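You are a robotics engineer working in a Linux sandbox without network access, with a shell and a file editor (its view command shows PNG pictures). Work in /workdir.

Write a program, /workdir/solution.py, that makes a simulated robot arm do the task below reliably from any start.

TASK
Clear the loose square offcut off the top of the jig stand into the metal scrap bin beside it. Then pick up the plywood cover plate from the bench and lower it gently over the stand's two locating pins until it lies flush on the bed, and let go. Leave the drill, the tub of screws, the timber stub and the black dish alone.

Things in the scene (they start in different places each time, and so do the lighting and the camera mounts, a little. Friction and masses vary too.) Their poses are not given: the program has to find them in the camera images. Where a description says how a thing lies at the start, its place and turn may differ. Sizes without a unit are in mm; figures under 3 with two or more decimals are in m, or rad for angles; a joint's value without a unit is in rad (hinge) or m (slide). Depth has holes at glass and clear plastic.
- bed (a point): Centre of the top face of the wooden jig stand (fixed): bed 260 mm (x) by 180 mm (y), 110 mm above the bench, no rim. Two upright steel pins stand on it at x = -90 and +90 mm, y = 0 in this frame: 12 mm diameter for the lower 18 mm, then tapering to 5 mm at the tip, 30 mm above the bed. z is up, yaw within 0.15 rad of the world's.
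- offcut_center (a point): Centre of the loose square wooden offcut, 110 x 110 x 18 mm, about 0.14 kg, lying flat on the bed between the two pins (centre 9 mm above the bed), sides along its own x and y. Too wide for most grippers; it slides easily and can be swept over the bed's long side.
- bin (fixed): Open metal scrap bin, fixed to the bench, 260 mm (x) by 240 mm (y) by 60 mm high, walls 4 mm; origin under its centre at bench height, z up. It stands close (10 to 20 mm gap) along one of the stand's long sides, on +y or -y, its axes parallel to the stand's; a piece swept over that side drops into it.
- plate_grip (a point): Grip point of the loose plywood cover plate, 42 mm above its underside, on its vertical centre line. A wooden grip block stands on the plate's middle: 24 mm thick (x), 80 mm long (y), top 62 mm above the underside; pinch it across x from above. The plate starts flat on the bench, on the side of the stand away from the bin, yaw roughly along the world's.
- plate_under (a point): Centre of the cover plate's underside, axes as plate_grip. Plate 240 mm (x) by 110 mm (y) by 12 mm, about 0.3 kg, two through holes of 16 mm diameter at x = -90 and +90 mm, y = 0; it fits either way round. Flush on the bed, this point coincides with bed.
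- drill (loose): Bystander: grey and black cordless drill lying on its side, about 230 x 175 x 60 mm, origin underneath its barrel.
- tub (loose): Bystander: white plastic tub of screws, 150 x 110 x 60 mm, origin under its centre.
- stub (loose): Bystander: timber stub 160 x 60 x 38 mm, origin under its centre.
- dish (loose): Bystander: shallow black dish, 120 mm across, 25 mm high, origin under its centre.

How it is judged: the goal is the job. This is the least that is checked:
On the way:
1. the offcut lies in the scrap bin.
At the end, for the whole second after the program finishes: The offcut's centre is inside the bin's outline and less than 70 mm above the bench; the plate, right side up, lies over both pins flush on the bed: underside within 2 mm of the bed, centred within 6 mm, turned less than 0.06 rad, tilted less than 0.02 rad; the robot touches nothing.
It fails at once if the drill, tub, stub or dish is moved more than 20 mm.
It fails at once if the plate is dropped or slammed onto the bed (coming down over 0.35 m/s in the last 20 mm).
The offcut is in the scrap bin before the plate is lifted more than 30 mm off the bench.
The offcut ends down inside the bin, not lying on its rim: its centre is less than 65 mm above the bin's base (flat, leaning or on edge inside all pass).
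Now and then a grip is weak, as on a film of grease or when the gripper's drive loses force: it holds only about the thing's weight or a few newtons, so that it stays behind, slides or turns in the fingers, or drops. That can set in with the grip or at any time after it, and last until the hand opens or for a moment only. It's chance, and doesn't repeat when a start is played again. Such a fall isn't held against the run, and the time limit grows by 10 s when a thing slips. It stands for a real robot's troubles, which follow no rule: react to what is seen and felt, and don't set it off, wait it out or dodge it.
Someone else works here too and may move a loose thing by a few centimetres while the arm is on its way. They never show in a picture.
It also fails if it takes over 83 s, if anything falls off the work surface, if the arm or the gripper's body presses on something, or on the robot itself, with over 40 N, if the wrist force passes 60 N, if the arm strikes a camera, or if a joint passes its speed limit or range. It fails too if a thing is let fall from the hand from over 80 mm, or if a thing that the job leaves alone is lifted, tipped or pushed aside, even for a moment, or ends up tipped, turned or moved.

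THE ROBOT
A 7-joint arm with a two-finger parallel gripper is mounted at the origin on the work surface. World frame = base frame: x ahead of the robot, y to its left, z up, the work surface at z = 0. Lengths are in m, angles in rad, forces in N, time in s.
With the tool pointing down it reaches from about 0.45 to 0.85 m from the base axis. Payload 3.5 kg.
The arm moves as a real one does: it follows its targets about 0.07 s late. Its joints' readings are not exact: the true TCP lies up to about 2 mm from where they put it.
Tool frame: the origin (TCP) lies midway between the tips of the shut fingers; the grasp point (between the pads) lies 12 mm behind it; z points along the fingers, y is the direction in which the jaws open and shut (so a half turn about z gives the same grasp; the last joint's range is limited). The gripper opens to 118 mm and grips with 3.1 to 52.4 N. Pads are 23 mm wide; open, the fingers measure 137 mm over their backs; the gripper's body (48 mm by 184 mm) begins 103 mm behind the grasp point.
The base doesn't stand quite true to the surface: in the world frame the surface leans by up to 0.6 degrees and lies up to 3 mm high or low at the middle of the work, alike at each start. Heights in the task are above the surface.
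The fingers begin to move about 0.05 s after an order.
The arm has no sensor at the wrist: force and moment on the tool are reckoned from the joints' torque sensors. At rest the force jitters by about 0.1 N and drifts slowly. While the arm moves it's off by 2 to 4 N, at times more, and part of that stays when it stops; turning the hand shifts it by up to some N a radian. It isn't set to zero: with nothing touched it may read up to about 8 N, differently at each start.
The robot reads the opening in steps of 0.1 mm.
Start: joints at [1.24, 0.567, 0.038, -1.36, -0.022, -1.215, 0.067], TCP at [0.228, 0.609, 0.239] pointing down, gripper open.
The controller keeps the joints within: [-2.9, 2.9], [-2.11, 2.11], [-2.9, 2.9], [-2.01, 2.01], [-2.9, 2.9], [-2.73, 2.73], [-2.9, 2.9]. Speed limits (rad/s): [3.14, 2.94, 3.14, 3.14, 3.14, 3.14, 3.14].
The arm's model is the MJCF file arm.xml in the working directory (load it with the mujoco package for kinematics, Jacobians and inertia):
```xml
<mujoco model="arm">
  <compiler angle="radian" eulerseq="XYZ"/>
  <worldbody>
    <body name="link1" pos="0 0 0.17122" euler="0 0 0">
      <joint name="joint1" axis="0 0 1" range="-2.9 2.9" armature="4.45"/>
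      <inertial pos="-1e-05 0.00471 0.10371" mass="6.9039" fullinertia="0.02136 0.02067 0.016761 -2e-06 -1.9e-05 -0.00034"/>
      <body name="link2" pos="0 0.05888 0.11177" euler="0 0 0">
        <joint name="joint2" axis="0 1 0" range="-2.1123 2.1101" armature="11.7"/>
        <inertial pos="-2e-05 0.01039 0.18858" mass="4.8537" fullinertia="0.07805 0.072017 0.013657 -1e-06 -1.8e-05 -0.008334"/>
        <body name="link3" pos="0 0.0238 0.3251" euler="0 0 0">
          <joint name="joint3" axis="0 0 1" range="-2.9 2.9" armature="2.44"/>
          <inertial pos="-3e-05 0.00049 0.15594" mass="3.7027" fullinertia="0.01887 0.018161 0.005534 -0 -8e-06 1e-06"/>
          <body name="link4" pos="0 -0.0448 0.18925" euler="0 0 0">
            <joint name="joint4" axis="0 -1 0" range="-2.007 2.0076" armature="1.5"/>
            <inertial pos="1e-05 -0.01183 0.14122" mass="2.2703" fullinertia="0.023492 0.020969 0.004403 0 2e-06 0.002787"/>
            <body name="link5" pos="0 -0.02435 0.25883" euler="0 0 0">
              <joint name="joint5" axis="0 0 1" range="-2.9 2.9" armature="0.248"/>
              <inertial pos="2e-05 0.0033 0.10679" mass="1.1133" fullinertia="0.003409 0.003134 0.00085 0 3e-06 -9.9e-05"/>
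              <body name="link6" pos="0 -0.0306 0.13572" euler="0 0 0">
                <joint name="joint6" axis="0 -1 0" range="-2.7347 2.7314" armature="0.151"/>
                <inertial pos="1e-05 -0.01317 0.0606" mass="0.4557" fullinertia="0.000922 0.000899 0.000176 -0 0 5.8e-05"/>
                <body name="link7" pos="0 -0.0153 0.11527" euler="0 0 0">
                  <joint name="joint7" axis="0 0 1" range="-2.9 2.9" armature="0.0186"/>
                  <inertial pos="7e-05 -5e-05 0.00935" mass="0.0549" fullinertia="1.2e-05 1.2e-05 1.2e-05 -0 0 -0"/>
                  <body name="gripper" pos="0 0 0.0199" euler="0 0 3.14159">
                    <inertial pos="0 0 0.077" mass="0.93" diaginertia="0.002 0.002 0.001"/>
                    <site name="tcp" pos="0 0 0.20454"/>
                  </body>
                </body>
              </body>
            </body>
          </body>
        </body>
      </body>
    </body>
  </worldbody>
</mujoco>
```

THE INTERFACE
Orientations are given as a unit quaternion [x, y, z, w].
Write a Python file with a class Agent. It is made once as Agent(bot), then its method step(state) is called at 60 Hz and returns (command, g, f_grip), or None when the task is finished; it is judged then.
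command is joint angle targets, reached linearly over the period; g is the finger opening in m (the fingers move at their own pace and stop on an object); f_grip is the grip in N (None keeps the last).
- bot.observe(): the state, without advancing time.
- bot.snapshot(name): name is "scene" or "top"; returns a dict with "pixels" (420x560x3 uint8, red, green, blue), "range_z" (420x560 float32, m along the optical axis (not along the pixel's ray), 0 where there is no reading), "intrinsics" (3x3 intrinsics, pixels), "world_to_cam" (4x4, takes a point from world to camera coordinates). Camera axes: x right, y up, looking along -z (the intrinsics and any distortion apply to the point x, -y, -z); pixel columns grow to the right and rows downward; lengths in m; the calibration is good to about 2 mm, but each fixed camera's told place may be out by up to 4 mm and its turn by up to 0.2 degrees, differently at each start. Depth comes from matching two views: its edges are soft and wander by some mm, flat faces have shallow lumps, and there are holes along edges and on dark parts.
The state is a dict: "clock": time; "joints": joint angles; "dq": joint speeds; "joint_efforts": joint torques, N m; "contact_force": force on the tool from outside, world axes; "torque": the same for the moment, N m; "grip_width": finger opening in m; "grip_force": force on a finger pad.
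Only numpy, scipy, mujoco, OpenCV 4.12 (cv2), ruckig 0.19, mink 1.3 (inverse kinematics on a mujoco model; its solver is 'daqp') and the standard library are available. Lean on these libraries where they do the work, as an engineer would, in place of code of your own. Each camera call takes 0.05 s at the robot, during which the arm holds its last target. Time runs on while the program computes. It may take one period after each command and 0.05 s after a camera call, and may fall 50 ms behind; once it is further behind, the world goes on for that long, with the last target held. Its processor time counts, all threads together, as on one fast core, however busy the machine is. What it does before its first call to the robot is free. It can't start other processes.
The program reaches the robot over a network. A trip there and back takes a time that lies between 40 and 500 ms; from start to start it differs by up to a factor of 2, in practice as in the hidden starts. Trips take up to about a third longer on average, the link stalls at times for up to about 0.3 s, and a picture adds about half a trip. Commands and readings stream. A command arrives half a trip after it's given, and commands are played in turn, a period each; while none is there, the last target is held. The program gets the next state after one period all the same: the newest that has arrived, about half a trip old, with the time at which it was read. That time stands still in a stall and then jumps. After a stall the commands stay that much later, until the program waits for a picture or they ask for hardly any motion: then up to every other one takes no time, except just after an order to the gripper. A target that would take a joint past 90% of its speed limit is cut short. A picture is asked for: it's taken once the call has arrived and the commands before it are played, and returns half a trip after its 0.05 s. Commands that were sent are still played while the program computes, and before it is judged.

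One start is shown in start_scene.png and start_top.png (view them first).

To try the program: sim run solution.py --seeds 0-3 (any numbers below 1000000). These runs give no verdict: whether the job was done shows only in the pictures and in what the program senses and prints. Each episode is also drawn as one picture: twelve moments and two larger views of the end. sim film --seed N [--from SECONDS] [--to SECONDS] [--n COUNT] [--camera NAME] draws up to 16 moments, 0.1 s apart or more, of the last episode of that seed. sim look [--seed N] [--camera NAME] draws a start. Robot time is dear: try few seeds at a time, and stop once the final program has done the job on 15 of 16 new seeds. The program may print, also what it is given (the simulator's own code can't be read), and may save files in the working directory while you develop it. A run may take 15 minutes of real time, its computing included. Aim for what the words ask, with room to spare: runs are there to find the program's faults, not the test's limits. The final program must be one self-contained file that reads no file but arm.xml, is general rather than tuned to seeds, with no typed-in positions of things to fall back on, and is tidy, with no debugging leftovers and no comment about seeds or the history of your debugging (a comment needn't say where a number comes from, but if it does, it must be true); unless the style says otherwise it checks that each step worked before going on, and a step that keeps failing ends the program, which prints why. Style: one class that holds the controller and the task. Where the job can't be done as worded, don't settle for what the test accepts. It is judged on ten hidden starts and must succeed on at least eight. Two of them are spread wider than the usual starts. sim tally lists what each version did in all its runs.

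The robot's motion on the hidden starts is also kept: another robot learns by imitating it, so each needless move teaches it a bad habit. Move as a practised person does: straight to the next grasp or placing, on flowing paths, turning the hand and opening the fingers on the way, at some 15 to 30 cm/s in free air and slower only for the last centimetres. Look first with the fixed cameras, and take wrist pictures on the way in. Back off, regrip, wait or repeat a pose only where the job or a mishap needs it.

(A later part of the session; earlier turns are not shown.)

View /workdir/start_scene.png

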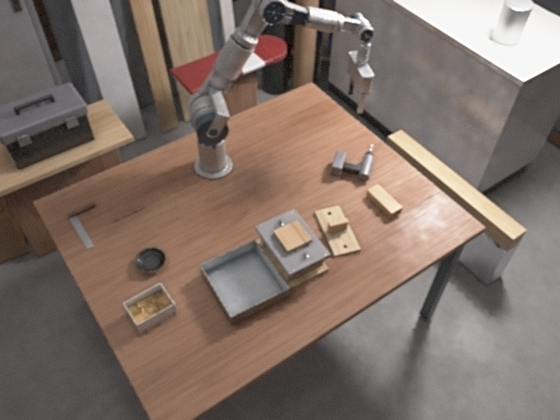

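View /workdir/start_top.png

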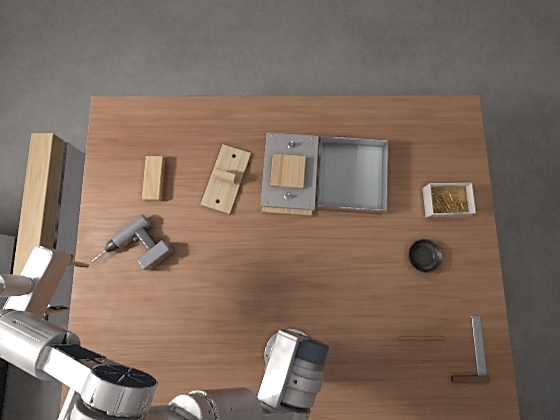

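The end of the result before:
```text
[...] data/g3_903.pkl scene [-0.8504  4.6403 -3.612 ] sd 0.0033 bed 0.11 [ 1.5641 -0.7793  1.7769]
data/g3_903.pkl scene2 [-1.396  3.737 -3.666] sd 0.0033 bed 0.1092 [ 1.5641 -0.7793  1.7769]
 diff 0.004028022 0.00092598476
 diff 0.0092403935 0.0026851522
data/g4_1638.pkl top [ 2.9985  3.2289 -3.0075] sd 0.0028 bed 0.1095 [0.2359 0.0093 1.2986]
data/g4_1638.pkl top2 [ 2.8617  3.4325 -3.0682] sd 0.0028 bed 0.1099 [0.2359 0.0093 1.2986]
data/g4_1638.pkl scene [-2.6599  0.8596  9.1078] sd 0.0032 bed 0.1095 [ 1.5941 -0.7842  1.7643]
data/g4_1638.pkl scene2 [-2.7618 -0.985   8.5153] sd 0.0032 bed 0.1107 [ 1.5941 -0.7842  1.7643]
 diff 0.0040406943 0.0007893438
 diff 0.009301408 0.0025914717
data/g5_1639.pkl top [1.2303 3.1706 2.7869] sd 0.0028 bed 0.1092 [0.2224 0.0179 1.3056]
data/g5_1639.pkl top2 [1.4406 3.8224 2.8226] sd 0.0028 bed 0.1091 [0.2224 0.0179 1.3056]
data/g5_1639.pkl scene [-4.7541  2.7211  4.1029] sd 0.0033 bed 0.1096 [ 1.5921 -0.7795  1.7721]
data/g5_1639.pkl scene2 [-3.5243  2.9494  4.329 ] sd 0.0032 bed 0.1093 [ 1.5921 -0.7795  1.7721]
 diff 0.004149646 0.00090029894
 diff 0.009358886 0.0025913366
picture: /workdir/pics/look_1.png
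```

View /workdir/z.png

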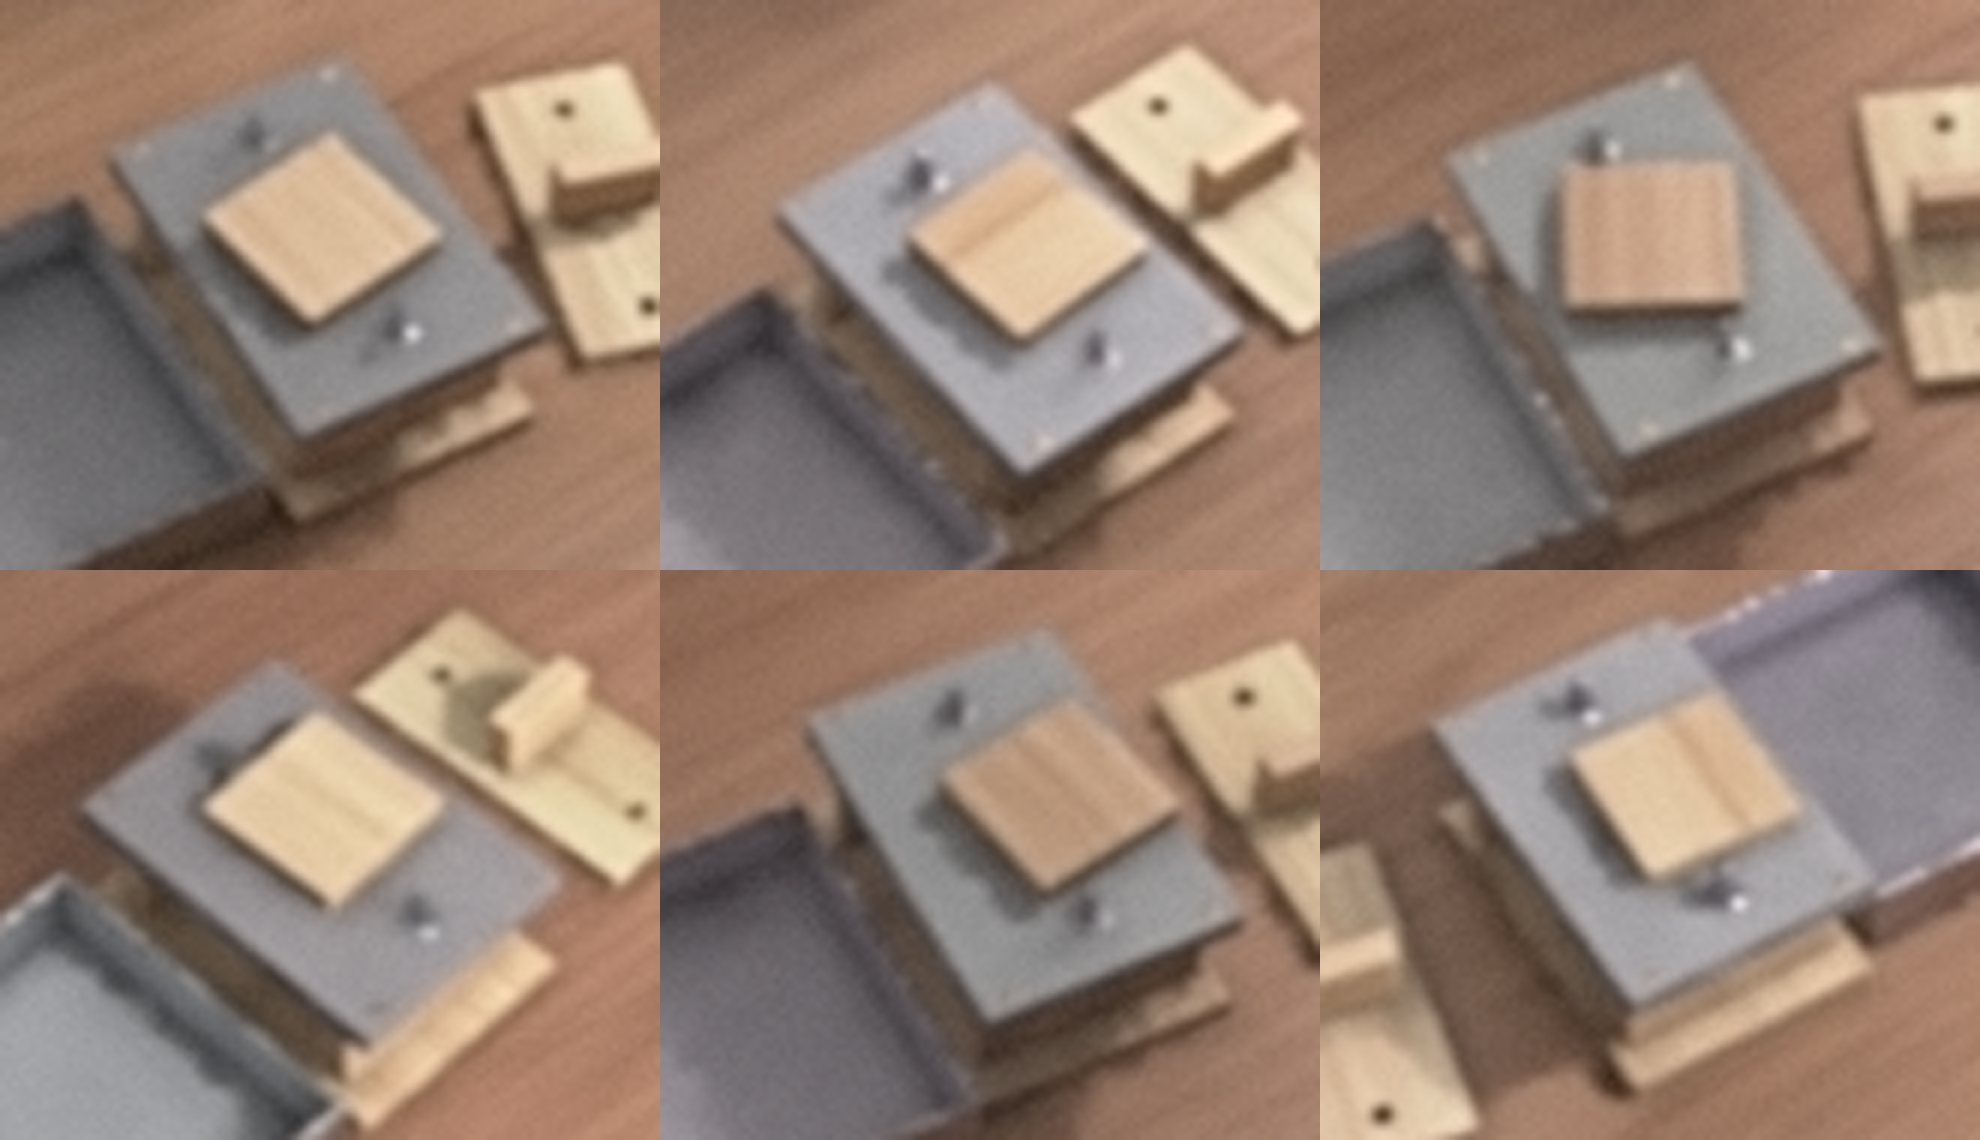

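```bash
cd /workdir; cat > push.py <<'E'
import mujoco, numpy as np
from multiprocessing import Pool
def run(a):
    seed,v,w,align,yend=a; r=np.random.default_rng(seed)
    gap=r.uniform(.01,.02);bx=r.uniform(-.05,.05);mu=r.uniform(.2,.7);mf=r.uniform(.4,1.2);by=.09+gap+.12
    th=r.uniform(-.75,.75);e=.055*(abs(np.cos(th))+abs(np.sin(th)));x=r.uniform(-1,1)*min(.02,.082-e);y=r.uniform(-.035,.035)
    xml=f'''<mujoco><option timestep="0.002" cone="elliptic" integrator="implicitfast"/><default><geom friction="{mu}" solref="0.008 1"/></default><worldbody><geom type="plane" size="1 1 1"/>
    <geom type="box" size=".13 .09 .055" pos="0 0 .055"/><geom type="cylinder" size=".006 .015" pos=".09 0 .125"/><geom type="cylinder" size=".006 .015" pos="-.09 0 .125"/>
    <body pos="{bx} {by} 0"><geom type="box" size=".13 .12 .002" pos="0 0 .002"/><geom type="box" size=".13 .002 .03" pos="0 .118 .03"/><geom type="box" size=".13 .002 .03" pos="0 -.118 .03"/><geom type="box" size=".002 .12 .03" pos=".128 0 .03"/><geom type="box" size=".002 .12 .03" pos="-.128 0 .03"/></body>
    <body pos="{x} {y} .119" euler="0 0 {np.degrees(th)}"><freejoint/><geom type="box" size=".055 .055 .009" mass=".14"/></body>
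    <body pos="0 0 {.11+.05+r.uniform(.004,.012)}"><joint type="slide" axis="1 0 0"/><joint type="slide" axis="0 1 0"/><joint axis="0 0 1" armature="1"/><geom mass="5" friction="{mf}" type="box" size=".005 .0115 .05" pos="{w/2+.005} 0 0"/><geom mass="5" friction="{mf}" type="box" size=".005 .0115 .05" pos="{-w/2-.005} 0 0"/></body></worldbody></mujoco>'''
    m=mujoco.MjModel.from_xml_string(xml);d=mujoco.MjData(m)
    x0=x+r.normal()*.004; y0=y
    if seed%3==0: x0+=r.uniform(-.025,.025);y0+=r.uniform(-.03,.03)
    x0=np.clip(x0,-.02,.02)
    def pose(t):
        Y=min(-.17+v*t,yend); u=np.clip((Y-(y0-.07))/(.05-(y0-.07)),0,1);u=u*u*(3-2*u)
        a=th*align*(1-u)
        return np.array([x0*(1-u)+u*np.clip(bx*.4,-.015,.015)+.06*np.sin(a)*.5,Y,a])
    for i in range(int(((yend+.17)/v+1.2)/.002)):
        t=i*.002;d.qpos[7:]=pose(t);d.qvel[6:]=(pose(t+.002)-pose(t))/.002;mujoco.mj_step(m,d)
    p=d.qpos[:3];return p[2],abs(p[0]-bx)<.126 and abs(p[1]-by)<.116
if __name__=='__main__':
  with Pool(4) as P:
    for v in(.08,.15,.22,.3):
      for w,al,ye in((.05,0,.07),(.05,1,.07),(.05,0,.1),(.05,1,.1),(.065,.6,.1)):
        R=np.array(P.map(run,[(s,v,w,al,ye) for s in range(150)]))
        print(v,w,al,ye,'fail',((R[:,0]>.064)|(R[:,1]==0)).sum(),'>50',(R[:,0]>.05).sum(),'flat',(R[:,0]<.02).sum(),flush=True)
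E
time python push.py
```

```text
0.08 0.05 0 0.07 fail 38 >50 70 flat 78
0.08 0.05 1 0.07 fail 6 >50 47 flat 102
0.08 0.05 0 0.1 fail 20 >50 59 flat 88
0.08 0.05 1 0.1 fail 1 >50 43 flat 106
0.08 0.065 0.6 0.1 fail 26 >50 71 flat 78
0.15 0.05 0 0.07 fail 35 >50 116 flat 27
0.15 0.05 1 0.07 fail 7 >50 117 flat 27
0.15 0.05 0 0.1 fail 33 >50 110 flat 32
0.15 0.05 1 0.1 fail 6 >50 114 flat 28
0.15 0.065 0.6 0.1 fail 38 >50 106 flat 34
0.22 0.05 0 0.07 fail 33 >50 59 flat 34
0.22 0.05 1 0.07 fail 6 >50 55 flat 33
0.22 0.05 0 0.1 fail 29 >50 53 flat 36
0.22 0.05 1 0.1 fail 7 >50 53 flat 34
0.22 0.065 0.6 0.1 fail 36 >50 68 flat 35
0.3 0.05 0 0.07 fail 19 >50 28 flat 45
0.3 0.05 1 0.07 fail 3 >50 5 flat 42
0.3 0.05 0 0.1 fail 22 >50 30 flat 45
0.3 0.05 1 0.1 fail 5 >50 8 flat 42
0.3 0.065 0.6 0.1 fail 29 >50 36 flat 46

real	1m11.727s
user	4m18.800s
sys	0m0.412s
```

```bash
cd /workdir; cat > push2.py <<'E'
from push import *
if __name__=='__main__':
  with Pool(4) as P:
    for v in(.05,.08,.11,.27,.33,.4):
      for w,al,ye in((.05,1,.085),(.07,1,.085),(.07,1,.11)):
        R=np.array(P.map(run,[(s,v,w,al,ye) for s in range(200)]))
        f=(R[:,0]>.064)|(R[:,1]==0)
        print(v,w,al,ye,'fail',f.sum(),'>50',(R[:,0]>.05).sum(),'flat',(R[:,0]<.02).sum(),[(int(i),int(R[i,0]*1000)) for i in np.where(f)[0]],flush=True)
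E
time python push2.py
```

```text
0.05 0.05 1 0.085 fail 6 >50 44 flat 156 [(6, 80), (75, 78), (132, 78), (147, 79), (159, 79), (193, 80)]
0.05 0.07 1 0.085 fail 14 >50 60 flat 138 [(6, 77), (25, 80), (38, 76), (47, 78), (68, 78), (75, 78), (91, 78), (97, 74), (110, 77), (115, 77), (129, 72), (145, 78), (147, 76), (162, 76)]
0.05 0.07 1 0.11 fail 14 >50 56 flat 142 [(6, 77), (25, 81), (38, 77), (47, 79), (68, 78), (75, 79), (91, 79), (97, 73), (110, 78), (115, 80), (129, 73), (145, 79), (147, 77), (162, 75)]
0.08 0.05 1 0.085 fail 5 >50 62 flat 137 [(6, 79), (132, 78), (147, 77), (159, 77), (193, 79)]
0.08 0.07 1 0.085 fail 33 >50 90 flat 108 [(5, 79), (6, 75), (13, 78), (18, 77), (25, 76), (28, 77), (29, 76), (35, 74), (38, 75), (53, 72), (65, 78), (68, 77), (75, 77), (76, 78), (79, 76), (84, 70), (85, 74), (91, 79), (92, 78), (97, 73), (115, 76), (129, 71), (135, 73), (139, 78), (145, 78), (159, 78), (162, 74), (164, 78), (166, 77), (170, 71), (174, 76), (176, 71), (193, 77)]
0.08 0.07 1 0.11 fail 30 >50 86 flat 110 [(5, 81), (6, 70), (13, 80), (18, 77), (25, 66), (28, 79), (29, 75), (35, 77), (38, 75), (65, 80), (68, 77), (75, 77), (79, 76), (84, 67), (85, 71), (92, 81), (97, 72), (100, 43), (115, 74), (129, 72), (145, 79), (147, 68), (154, 184), (159, 78), (162, 75), (164, 80), (166, 76), (170, 69), (174, 76), (193, 77)]
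0.11 0.05 1 0.085 fail 10 >50 108 flat 89 [(6, 65), (18, 79), (38, 71), (75, 72), (115, 37), (132, 72), (139, 78), (147, 75), (159, 77), (193, 76)]
0.11 0.07 1 0.085 fail 53 >50 121 flat 79 [(5, 73), (6, 75), (11, 76), (13, 76), (18, 76), (25, 76), (28, 76), (29, 75), (35, 73), (36, 76), (38, 74), (42, 74), (44, 64), (46, 65), (47, 78), (53, 66), (58, 75), (60, 8), (63, 73), (65, 74), (68, 75), (75, 76), (76, 74), (79, 76), (84, 72), (85, 73), (91, 76), (92, 75), (97, 72), (102, 75), (110, 74), (112, 76), (114, 91), (115, 71), (125, 71), (129, 71), (131, 75), (132, 146), (135, 70), (145, 76), (146, 73), (147, 75), (154, 75), (159, 76), (162, 73), (164, 76), (166, 75), (170, 72), (174, 77), (176, 69), (181, 68), (182, 71), (193, 76)]
0.11 0.07 1 0.11 fail 47 >50 116 flat 81 [(5, 69), (6, 74), (11, 75), (13, 80), (18, 77), (25, 73), (28, 76), (29, 75), (35, 75), (36, 77), (38, 75), (42, 74), (47, 76), (58, 79), (60, 8), (63, 73), (65, 68), (68, 75), (75, 76), (76, 74), (79, 75), (84, 70), (85, 66), (91, 76), (92, 70), (97, 69), (102, 76), (110, 75), (112, 79), (115, 66), (125, 70), (129, 71), (131, 74), (135, 70), (145, 77), (146, 67), (147, 73), (154, 75), (159, 71), (162, 72), (164, 79), (166, 75), (170, 72), (174, 78), (176, 68), (182, 66), (193, 76)]
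0.27 0.05 1 0.085 fail 11 >50 25 flat 50 [(5, 66), (6, 67), (18, 66), (28, 66), (38, 65), (75, 70), (76, 69), (132, 68), (159, 69), (174, 68), (193, 68)]
0.27 0.07 1 0.085 fail 40 >50 54 flat 47 [(5, 65), (6, 66), (11, 68), (13, 66), (18, 73), (25, 68), (28, 69), (29, 68), (35, 68), (36, 68), (47, 70), (65, 64), (68, 70), (75, 70), (76, 69), (79, 69), (85, 67), (90, 67), (91, 69), (92, 68), (100, 65), (102, 69), (110, 67), (111, 66), (112, 68), (114, 65), (123, 67), (129, 64), (131, 69), (132, 68), (135, 64), (145, 70), (146, 69), (147, 69), (159, 69), (166, 68), (167, 70), (174, 69), (176, 67), (193, 67)]
0.27 0.07 1 0.11 fail 39 >50 49 flat 48 [(5, 65), (6, 66), (11, 68), (13, 66), (18, 73), (25, 68), (28, 69), (29, 68), (35, 68), (36, 69), (42, 64), (47, 70), (48, 64), (65, 64), (68, 70), (75, 70), (76, 69), (79, 69), (85, 67), (90, 67), (91, 69), (92, 68), (100, 66), (102, 69), (110, 67), (112, 68), (123, 67), (129, 64), (131, 69), (145, 70), (146, 69), (147, 69), (159, 70), (166, 68), (167, 70), (169, 65), (174, 69), (176, 67), (193, 67)]
0.33 0.05 1 0.085 fail 4 >50 9 flat 62 [(75, 68), (76, 65), (132, 65), (193, 66)]
0.33 0.07 1 0.085 fail 23 >50 38 flat 56 [(6, 66), (11, 66), (18, 68), (36, 65), (38, 64), (47, 65), (65, 66), (68, 68), (75, 65), (76, 65), (79, 68), (91, 66), (100, 66), (123, 65), (125, 66), (132, 65), (145, 66), (159, 67), (162, 64), (166, 65), (167, 67), (174, 67), (193, 68)]
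0.33 0.07 1 0.11 fail 21 >50 39 flat 56 [(6, 66), (11, 66), (18, 68), (36, 66), (47, 65), (65, 66), (68, 68), (75, 65), (76, 66), (79, 68), (91, 66), (100, 66), (123, 65), (125, 66), (145, 66), (159, 67), (162, 64), (166, 65), (167, 67), (174, 67), (193, 68)]
0.4 0.05 1 0.085 fail 0 >50 6 flat 94 []
0.4 0.07 1 0.085 fail 4 >50 18 flat 95 [(38, 64), (47, 66), (132, 66), (159, 64)]
0.4 0.07 1 0.11 fail 4 >50 17 flat 95 [(47, 66), (79, 64), (132, 66), (159, 64)]

real	1m39.867s
user	6m5.587s
sys	0m0.558s
```

```bash
cd /workdir; python - <<'E'
s=open('push.py').read()
a=s.index("    x0=np.clip");b=s.index("    p=d.qpos[:3]")
s=s[:a]+'''    th0=th+r.normal()*.02+(r.uniform(-.15,.15) if seed%3==0 else 0)
    sm=lambda u:(lambda u:u*u*(3-2*u))(np.clip(u,0,1))
    S=np.linspace(-.05,yend+.066-y0,300); L=max(align-y0,.04)
    A=th0*(1-sm(S/L)); xt=np.clip(bx*.4,-.012,.012)
    C=np.c_[x0+(xt-x0)*sm(S/(.11-y0)),y0+np.maximum(S,0)]
    B=.0665-np.minimum(S,0)
    H=np.c_[C[:,0]+B*np.sin(A),C[:,1]-B*np.cos(A),A]
    T=np.r_[0,np.cumsum(np.maximum(np.linalg.norm(np.diff(H[:,:2],axis=0),axis=1)/v,abs(np.diff(A))/1.2))]
    pose=lambda t:np.array([np.interp(t,T,h) for h in H.T])
    for i in range(int((T[-1]+1.2)/.002)):
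        t=i*.002;d.qpos[7:]=pose(t);d.qvel[6:]=(pose(t+.002)-pose(t))/.002;mujoco.mj_step(m,d)
'''+s[b:s.index("if __name__")]+'''
if __name__=='__main__':
  with Pool(4) as P:
    for v in(.12,.18,.24,.3):
      for w,al,ye in((.035,.06,.08),(.05,.06,.08),(.05,.08,.08),(.06,.06,.08)):
        R=np.array(P.map(run,[(s,v,w,al,ye) for s in range(240)]))
        f=(R[:,0]>.064)|(R[:,1]==0)
        print(v,w,al,ye,'fail',f.sum(),'>50',(R[:,0]>.05).sum(),'flat',(R[:,0]<.02).sum(),[(int(i),int(R[i,0]*1000)) for i in np.where(f)[0]],flush=True)
'''
open('push3.py','w').write(s)
E
time python push3.py
```

```text
0.12 0.035 0.06 0.08 fail 8 >50 145 flat 92 [(11, 113), (27, 114), (68, 114), (92, 112), (126, 75), (165, 116), (192, 115), (204, 113)]
0.12 0.05 0.06 0.08 fail 8 >50 142 flat 97 [(3, 76), (6, 76), (11, 113), (27, 116), (92, 112), (165, 117), (192, 115), (204, 113)]
0.12 0.05 0.08 0.08 fail 8 >50 142 flat 94 [(3, 68), (6, 73), (11, 113), (27, 113), (92, 112), (165, 117), (192, 114), (204, 113)]
0.12 0.06 0.06 0.08 fail 9 >50 146 flat 93 [(6, 75), (27, 114), (75, 75), (92, 112), (147, 74), (159, 75), (165, 118), (192, 114), (204, 112)]
0.18 0.035 0.06 0.08 fail 13 >50 143 flat 38 [(3, 79), (11, 113), (27, 114), (68, 114), (92, 112), (154, 68), (165, 116), (180, 73), (183, 69), (192, 115), (204, 113), (219, 68), (233, 115)]
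0.18 0.05 0.06 0.08 fail 10 >50 149 flat 39 [(3, 74), (6, 70), (11, 113), (27, 113), (68, 114), (92, 112), (165, 117), (192, 115), (204, 113), (233, 114)]
0.18 0.05 0.08 0.08 fail 10 >50 156 flat 43 [(8, 75), (11, 113), (27, 113), (68, 114), (92, 112), (165, 117), (189, 75), (192, 114), (204, 113), (233, 114)]
0.18 0.06 0.06 0.08 fail 12 >50 149 flat 46 [(6, 69), (11, 112), (27, 113), (68, 114), (75, 72), (92, 112), (111, 69), (147, 70), (159, 73), (165, 118), (192, 114), (204, 113)]
0.24 0.035 0.06 0.08 fail 13 >50 43 flat 54 [(11, 113), (15, 74), (18, 73), (27, 114), (68, 114), (92, 112), (165, 116), (180, 74), (183, 67), (192, 114), (204, 113), (219, 64), (233, 115)]
0.24 0.05 0.06 0.08 fail 10 >50 38 flat 44 [(3, 66), (6, 67), (11, 113), (27, 113), (68, 114), (92, 112), (165, 117), (192, 113), (204, 113), (233, 113)]
0.24 0.05 0.08 0.08 fail 11 >50 47 flat 45 [(6, 65), (8, 72), (11, 113), (27, 113), (68, 114), (92, 112), (165, 117), (189, 71), (192, 113), (204, 113), (233, 114)]
0.24 0.06 0.06 0.08 fail 12 >50 60 flat 46 [(6, 67), (11, 113), (27, 113), (68, 114), (75, 67), (92, 112), (111, 67), (147, 68), (159, 71), (165, 118), (192, 114), (204, 113)]
0.3 0.035 0.06 0.08 fail 11 >50 12 flat 60 [(11, 113), (15, 67), (27, 114), (68, 115), (92, 112), (165, 116), (179, 64), (180, 70), (192, 113), (204, 113), (233, 113)]
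0.3 0.05 0.06 0.08 fail 10 >50 12 flat 57 [(3, 65), (11, 113), (15, 67), (27, 113), (68, 114), (92, 111), (165, 117), (192, 113), (204, 113), (233, 112)]
0.3 0.05 0.08 0.08 fail 9 >50 12 flat 67 [(11, 113), (27, 113), (47, 74), (68, 114), (92, 111), (165, 116), (192, 113), (204, 113), (233, 113)]
0.3 0.06 0.06 0.08 fail 10 >50 12 flat 58 [(11, 113), (27, 113), (68, 114), (75, 67), (92, 111), (147, 66), (159, 67), (165, 118), (192, 113), (204, 113)]

real	0m59.132s
user	3m32.946s
sys	0m0.509s
```

```bash
cd /workdir; sed -i 's/    p=d.qpos\[:3\];return/    p=d.qpos[:3]\n    if DBG: print(seed,np.round([th,x,y,x0,y0,mu,mf,gap,bx],3),p.round(3),d.qpos[3:7].round(2),H[-1].round(3),H[:,0].min().round(3),H[:,0].max().round(3))\n    return/; s/^def run/DBG=0\ndef run/' push3.py; python -c "
import push3;push3.DBG=1
for s in (11,27,68,92,165,192,204,233,3,6,15): push3.run((s,.24,.05,.06,.08))"
```

```text
11 [-0.528  0.006 -0.03   0.009 -0.03   0.501  0.423  0.011 -0.   ] [0.014 0.035 0.113] [ 0.82 -0.03 -0.03 -0.57] [-0.    0.08 -0.  ] -0.054 0.003
27 [ 0.647  0.003 -0.034  0.023 -0.04   0.261  0.659  0.017 -0.019] [-0.023  0.024  0.114] [ 0.77 -0.03  0.03  0.64] [-0.007  0.08   0.   ] -0.007 0.101
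68 [ 0.714  0.002 -0.026 -0.004 -0.026  0.537  0.901  0.015  0.035] [-0.014  0.037  0.115] [ 0.81 -0.01  0.03  0.58] [0.012 0.08  0.   ] 0.007 0.074
92 [-0.693  0.003 -0.033  0.002 -0.033  0.375  0.667  0.016 -0.042] [0.024 0.061 0.112] [ 0.74 -0.03 -0.03 -0.67] [-0.012  0.08  -0.   ] -0.073 -0.008
165 [ 0.538 -0.005 -0.027  0.009 -0.019  0.585  1.154  0.015  0.008] [-0.011  0.026  0.118] [ 0.84 -0.02  0.    0.54] [0.003 0.08  0.   ] 0.003 0.077
192 [ 0.695  0.001 -0.016 -0.01  -0.001  0.205  0.476  0.017  0.011] [-0.018  0.061  0.114] [ 0.78 -0.02  0.03  0.63] [0.004 0.08  0.   ] -0.002 0.068
204 [-0.734 -0.003 -0.031  0.003 -0.035  0.509  0.58   0.015  0.031] [0.013 0.046 0.114] [ 0.82 -0.04 -0.01 -0.58] [ 0.012  0.08  -0.   ] -0.086 0.012
233 [-0.527  0.003 -0.034 -0.005 -0.034  0.256  0.753  0.011  0.008] [0.017 0.048 0.114] [ 0.79 -0.03 -0.02 -0.61] [ 0.003  0.08  -0.   ] -0.066 0.003
3 [-0.609 -0.001 -0.001 -0.024 -0.008  0.601  0.866  0.011 -0.026] [0.026 0.144 0.067] [ 0.87 -0.35 -0.19 -0.29] [-0.011  0.08  -0.   ] -0.093 -0.011
6 [ 0.731  0.001  0.012 -0.015 -0.015  0.385  0.7    0.015 -0.016] [-0.     0.142  0.067] [ 0.86 -0.37  0.14  0.33] [-0.006  0.08   0.   ] -0.01 0.05
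15 [ 0.107 -0.014  0.015  0.004  0.032  0.372  0.436  0.017  0.032] [-0.025  0.146  0.045] [ 0.95 -0.32 -0.   -0.  ] [0.012 0.08  0.   ] 0.008 0.023
```

```bash
cd /workdir; python - <<'E'
s=open('push3.py').read()
s=s.replace("seed,v,w,align,yend=a","seed,v,w,L,yend,k,ka=a").replace("; L=max(align-y0,.04)","")
s=s.replace("H=np.c_[C[:,0]+B*np.sin(A),C[:,1]-B*np.cos(A),A]","D=-k*np.clip(A/.4,-1,1); H=np.c_[C[:,0]+B*np.sin(A)+D*np.cos(A),C[:,1]-B*np.cos(A)+D*np.sin(A),A*ka]")
s=s.replace("r.uniform(-.75,.75)","r.uniform(-.7,.7)")
s=s[:s.index("if __name__")]+'''
if __name__=='__main__':
  with Pool(4) as P:
    for w,k in((.03,.01),(.03,.02),(.04,.008),(.04,.016),(.05,.008)):
      for L in(.02,.04,.06):
       for ka in (1,.5):
        v=.28
        R=np.array(P.map(run,[(s,v,w,L,.085,k,ka) for s in range(240)]))
        f=(R[:,0]>.064)|(R[:,1]==0)
        print(w,k,L,ka,'fail',f.sum(),'>50',(R[:,0]>.05).sum(),'flat',(R[:,0]<.02).sum(),[(int(i),int(R[i,0]*1000)) for i in np.where(f)[0]][:12],flush=True)
'''
open('push4.py','w').write(s)
E
time python push4.py
```

```text
0.03 0.01 0.02 1 fail 7 >50 13 flat 59 [(15, 65), (75, 74), (84, 66), (129, 68), (159, 66), (165, 116), (204, 112)]
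0.03 0.01 0.02 0.5 fail 2 >50 7 flat 54 [(111, 74), (159, 67)]
0.03 0.01 0.04 1 fail 3 >50 6 flat 61 [(3, 65), (165, 116), (204, 113)]
0.03 0.01 0.04 0.5 fail 2 >50 7 flat 56 [(75, 77), (165, 67)]
0.03 0.01 0.06 1 fail 4 >50 9 flat 60 [(68, 114), (75, 67), (165, 116), (204, 113)]
0.03 0.01 0.06 0.5 fail 1 >50 13 flat 58 [(165, 70)]
0.03 0.02 0.02 1 fail 5 >50 9 flat 58 [(15, 68), (84, 73), (114, 65), (129, 68), (159, 65)]
0.03 0.02 0.02 0.5 fail 4 >50 14 flat 59 [(84, 72), (111, 71), (129, 68), (159, 67)]
0.03 0.02 0.04 1 fail 5 >50 15 flat 55 [(15, 65), (84, 64), (114, 66), (129, 67), (159, 65)]
0.03 0.02 0.04 0.5 fail 5 >50 14 flat 60 [(84, 66), (111, 65), (114, 69), (129, 67), (159, 66)]
0.03 0.02 0.06 1 fail 5 >50 11 flat 59 [(15, 66), (84, 69), (129, 66), (159, 67), (165, 116)]
0.03 0.02 0.06 0.5 fail 4 >50 11 flat 56 [(3, 64), (84, 71), (129, 68), (159, 67)]
0.04 0.008 0.02 1 fail 5 >50 17 flat 55 [(68, 114), (129, 64), (159, 65), (165, 118), (204, 113)]
0.04 0.008 0.02 0.5 fail 2 >50 13 flat 55 [(6, 64), (159, 64)]
0.04 0.008 0.04 1 fail 7 >50 16 flat 60 [(11, 111), (15, 66), (68, 114), (159, 67), (165, 116), (183, 72), (204, 113)]
0.04 0.008 0.04 0.5 fail 0 >50 5 flat 52 []
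0.04 0.008 0.06 1 fail 5 >50 13 flat 64 [(15, 72), (68, 114), (165, 118), (183, 76), (204, 113)]
0.04 0.008 0.06 0.5 fail 1 >50 6 flat 52 [(165, 66)]
0.04 0.016 0.02 1 fail 5 >50 13 flat 57 [(6, 64), (18, 65), (75, 67), (90, 65), (159, 67)]
0.04 0.016 0.02 0.5 fail 1 >50 11 flat 53 [(75, 65)]
0.04 0.016 0.04 1 fail 8 >50 15 flat 57 [(6, 64), (75, 65), (84, 68), (129, 64), (159, 66), (165, 116), (174, 65), (204, 112)]
0.04 0.016 0.04 0.5 fail 2 >50 11 flat 56 [(6, 66), (159, 67)]
0.04 0.016 0.06 1 fail 8 >50 16 flat 56 [(6, 65), (75, 66), (123, 64), (147, 64), (159, 66), (165, 116), (183, 73), (204, 113)]
0.04 0.016 0.06 0.5 fail 1 >50 1 flat 52 [(159, 66)]
0.05 0.008 0.02 1 fail 11 >50 23 flat 54 [(11, 113), (68, 113), (75, 68), (90, 64), (102, 65), (111, 65), (147, 68), (159, 68), (165, 118), (174, 67), (204, 113)]
0.05 0.008 0.02 0.5 fail 9 >50 12 flat 45 [(6, 66), (75, 66), (90, 64), (102, 65), (111, 66), (126, 114), (147, 66), (159, 68), (174, 67)]
0.05 0.008 0.04 1 fail 8 >50 14 flat 53 [(6, 66), (11, 112), (68, 114), (75, 66), (159, 67), (165, 118), (174, 64), (204, 113)]
0.05 0.008 0.04 0.5 fail 5 >50 13 flat 54 [(6, 66), (75, 67), (126, 114), (147, 66), (159, 67)]
0.05 0.008 0.06 1 fail 5 >50 13 flat 54 [(68, 114), (75, 66), (147, 66), (165, 118), (204, 113)]
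0.05 0.008 0.06 0.5 fail 4 >50 10 flat 48 [(6, 64), (126, 114), (147, 66), (159, 66)]

real	1m37.292s
user	5m58.898s
sys	0m0.862s
```

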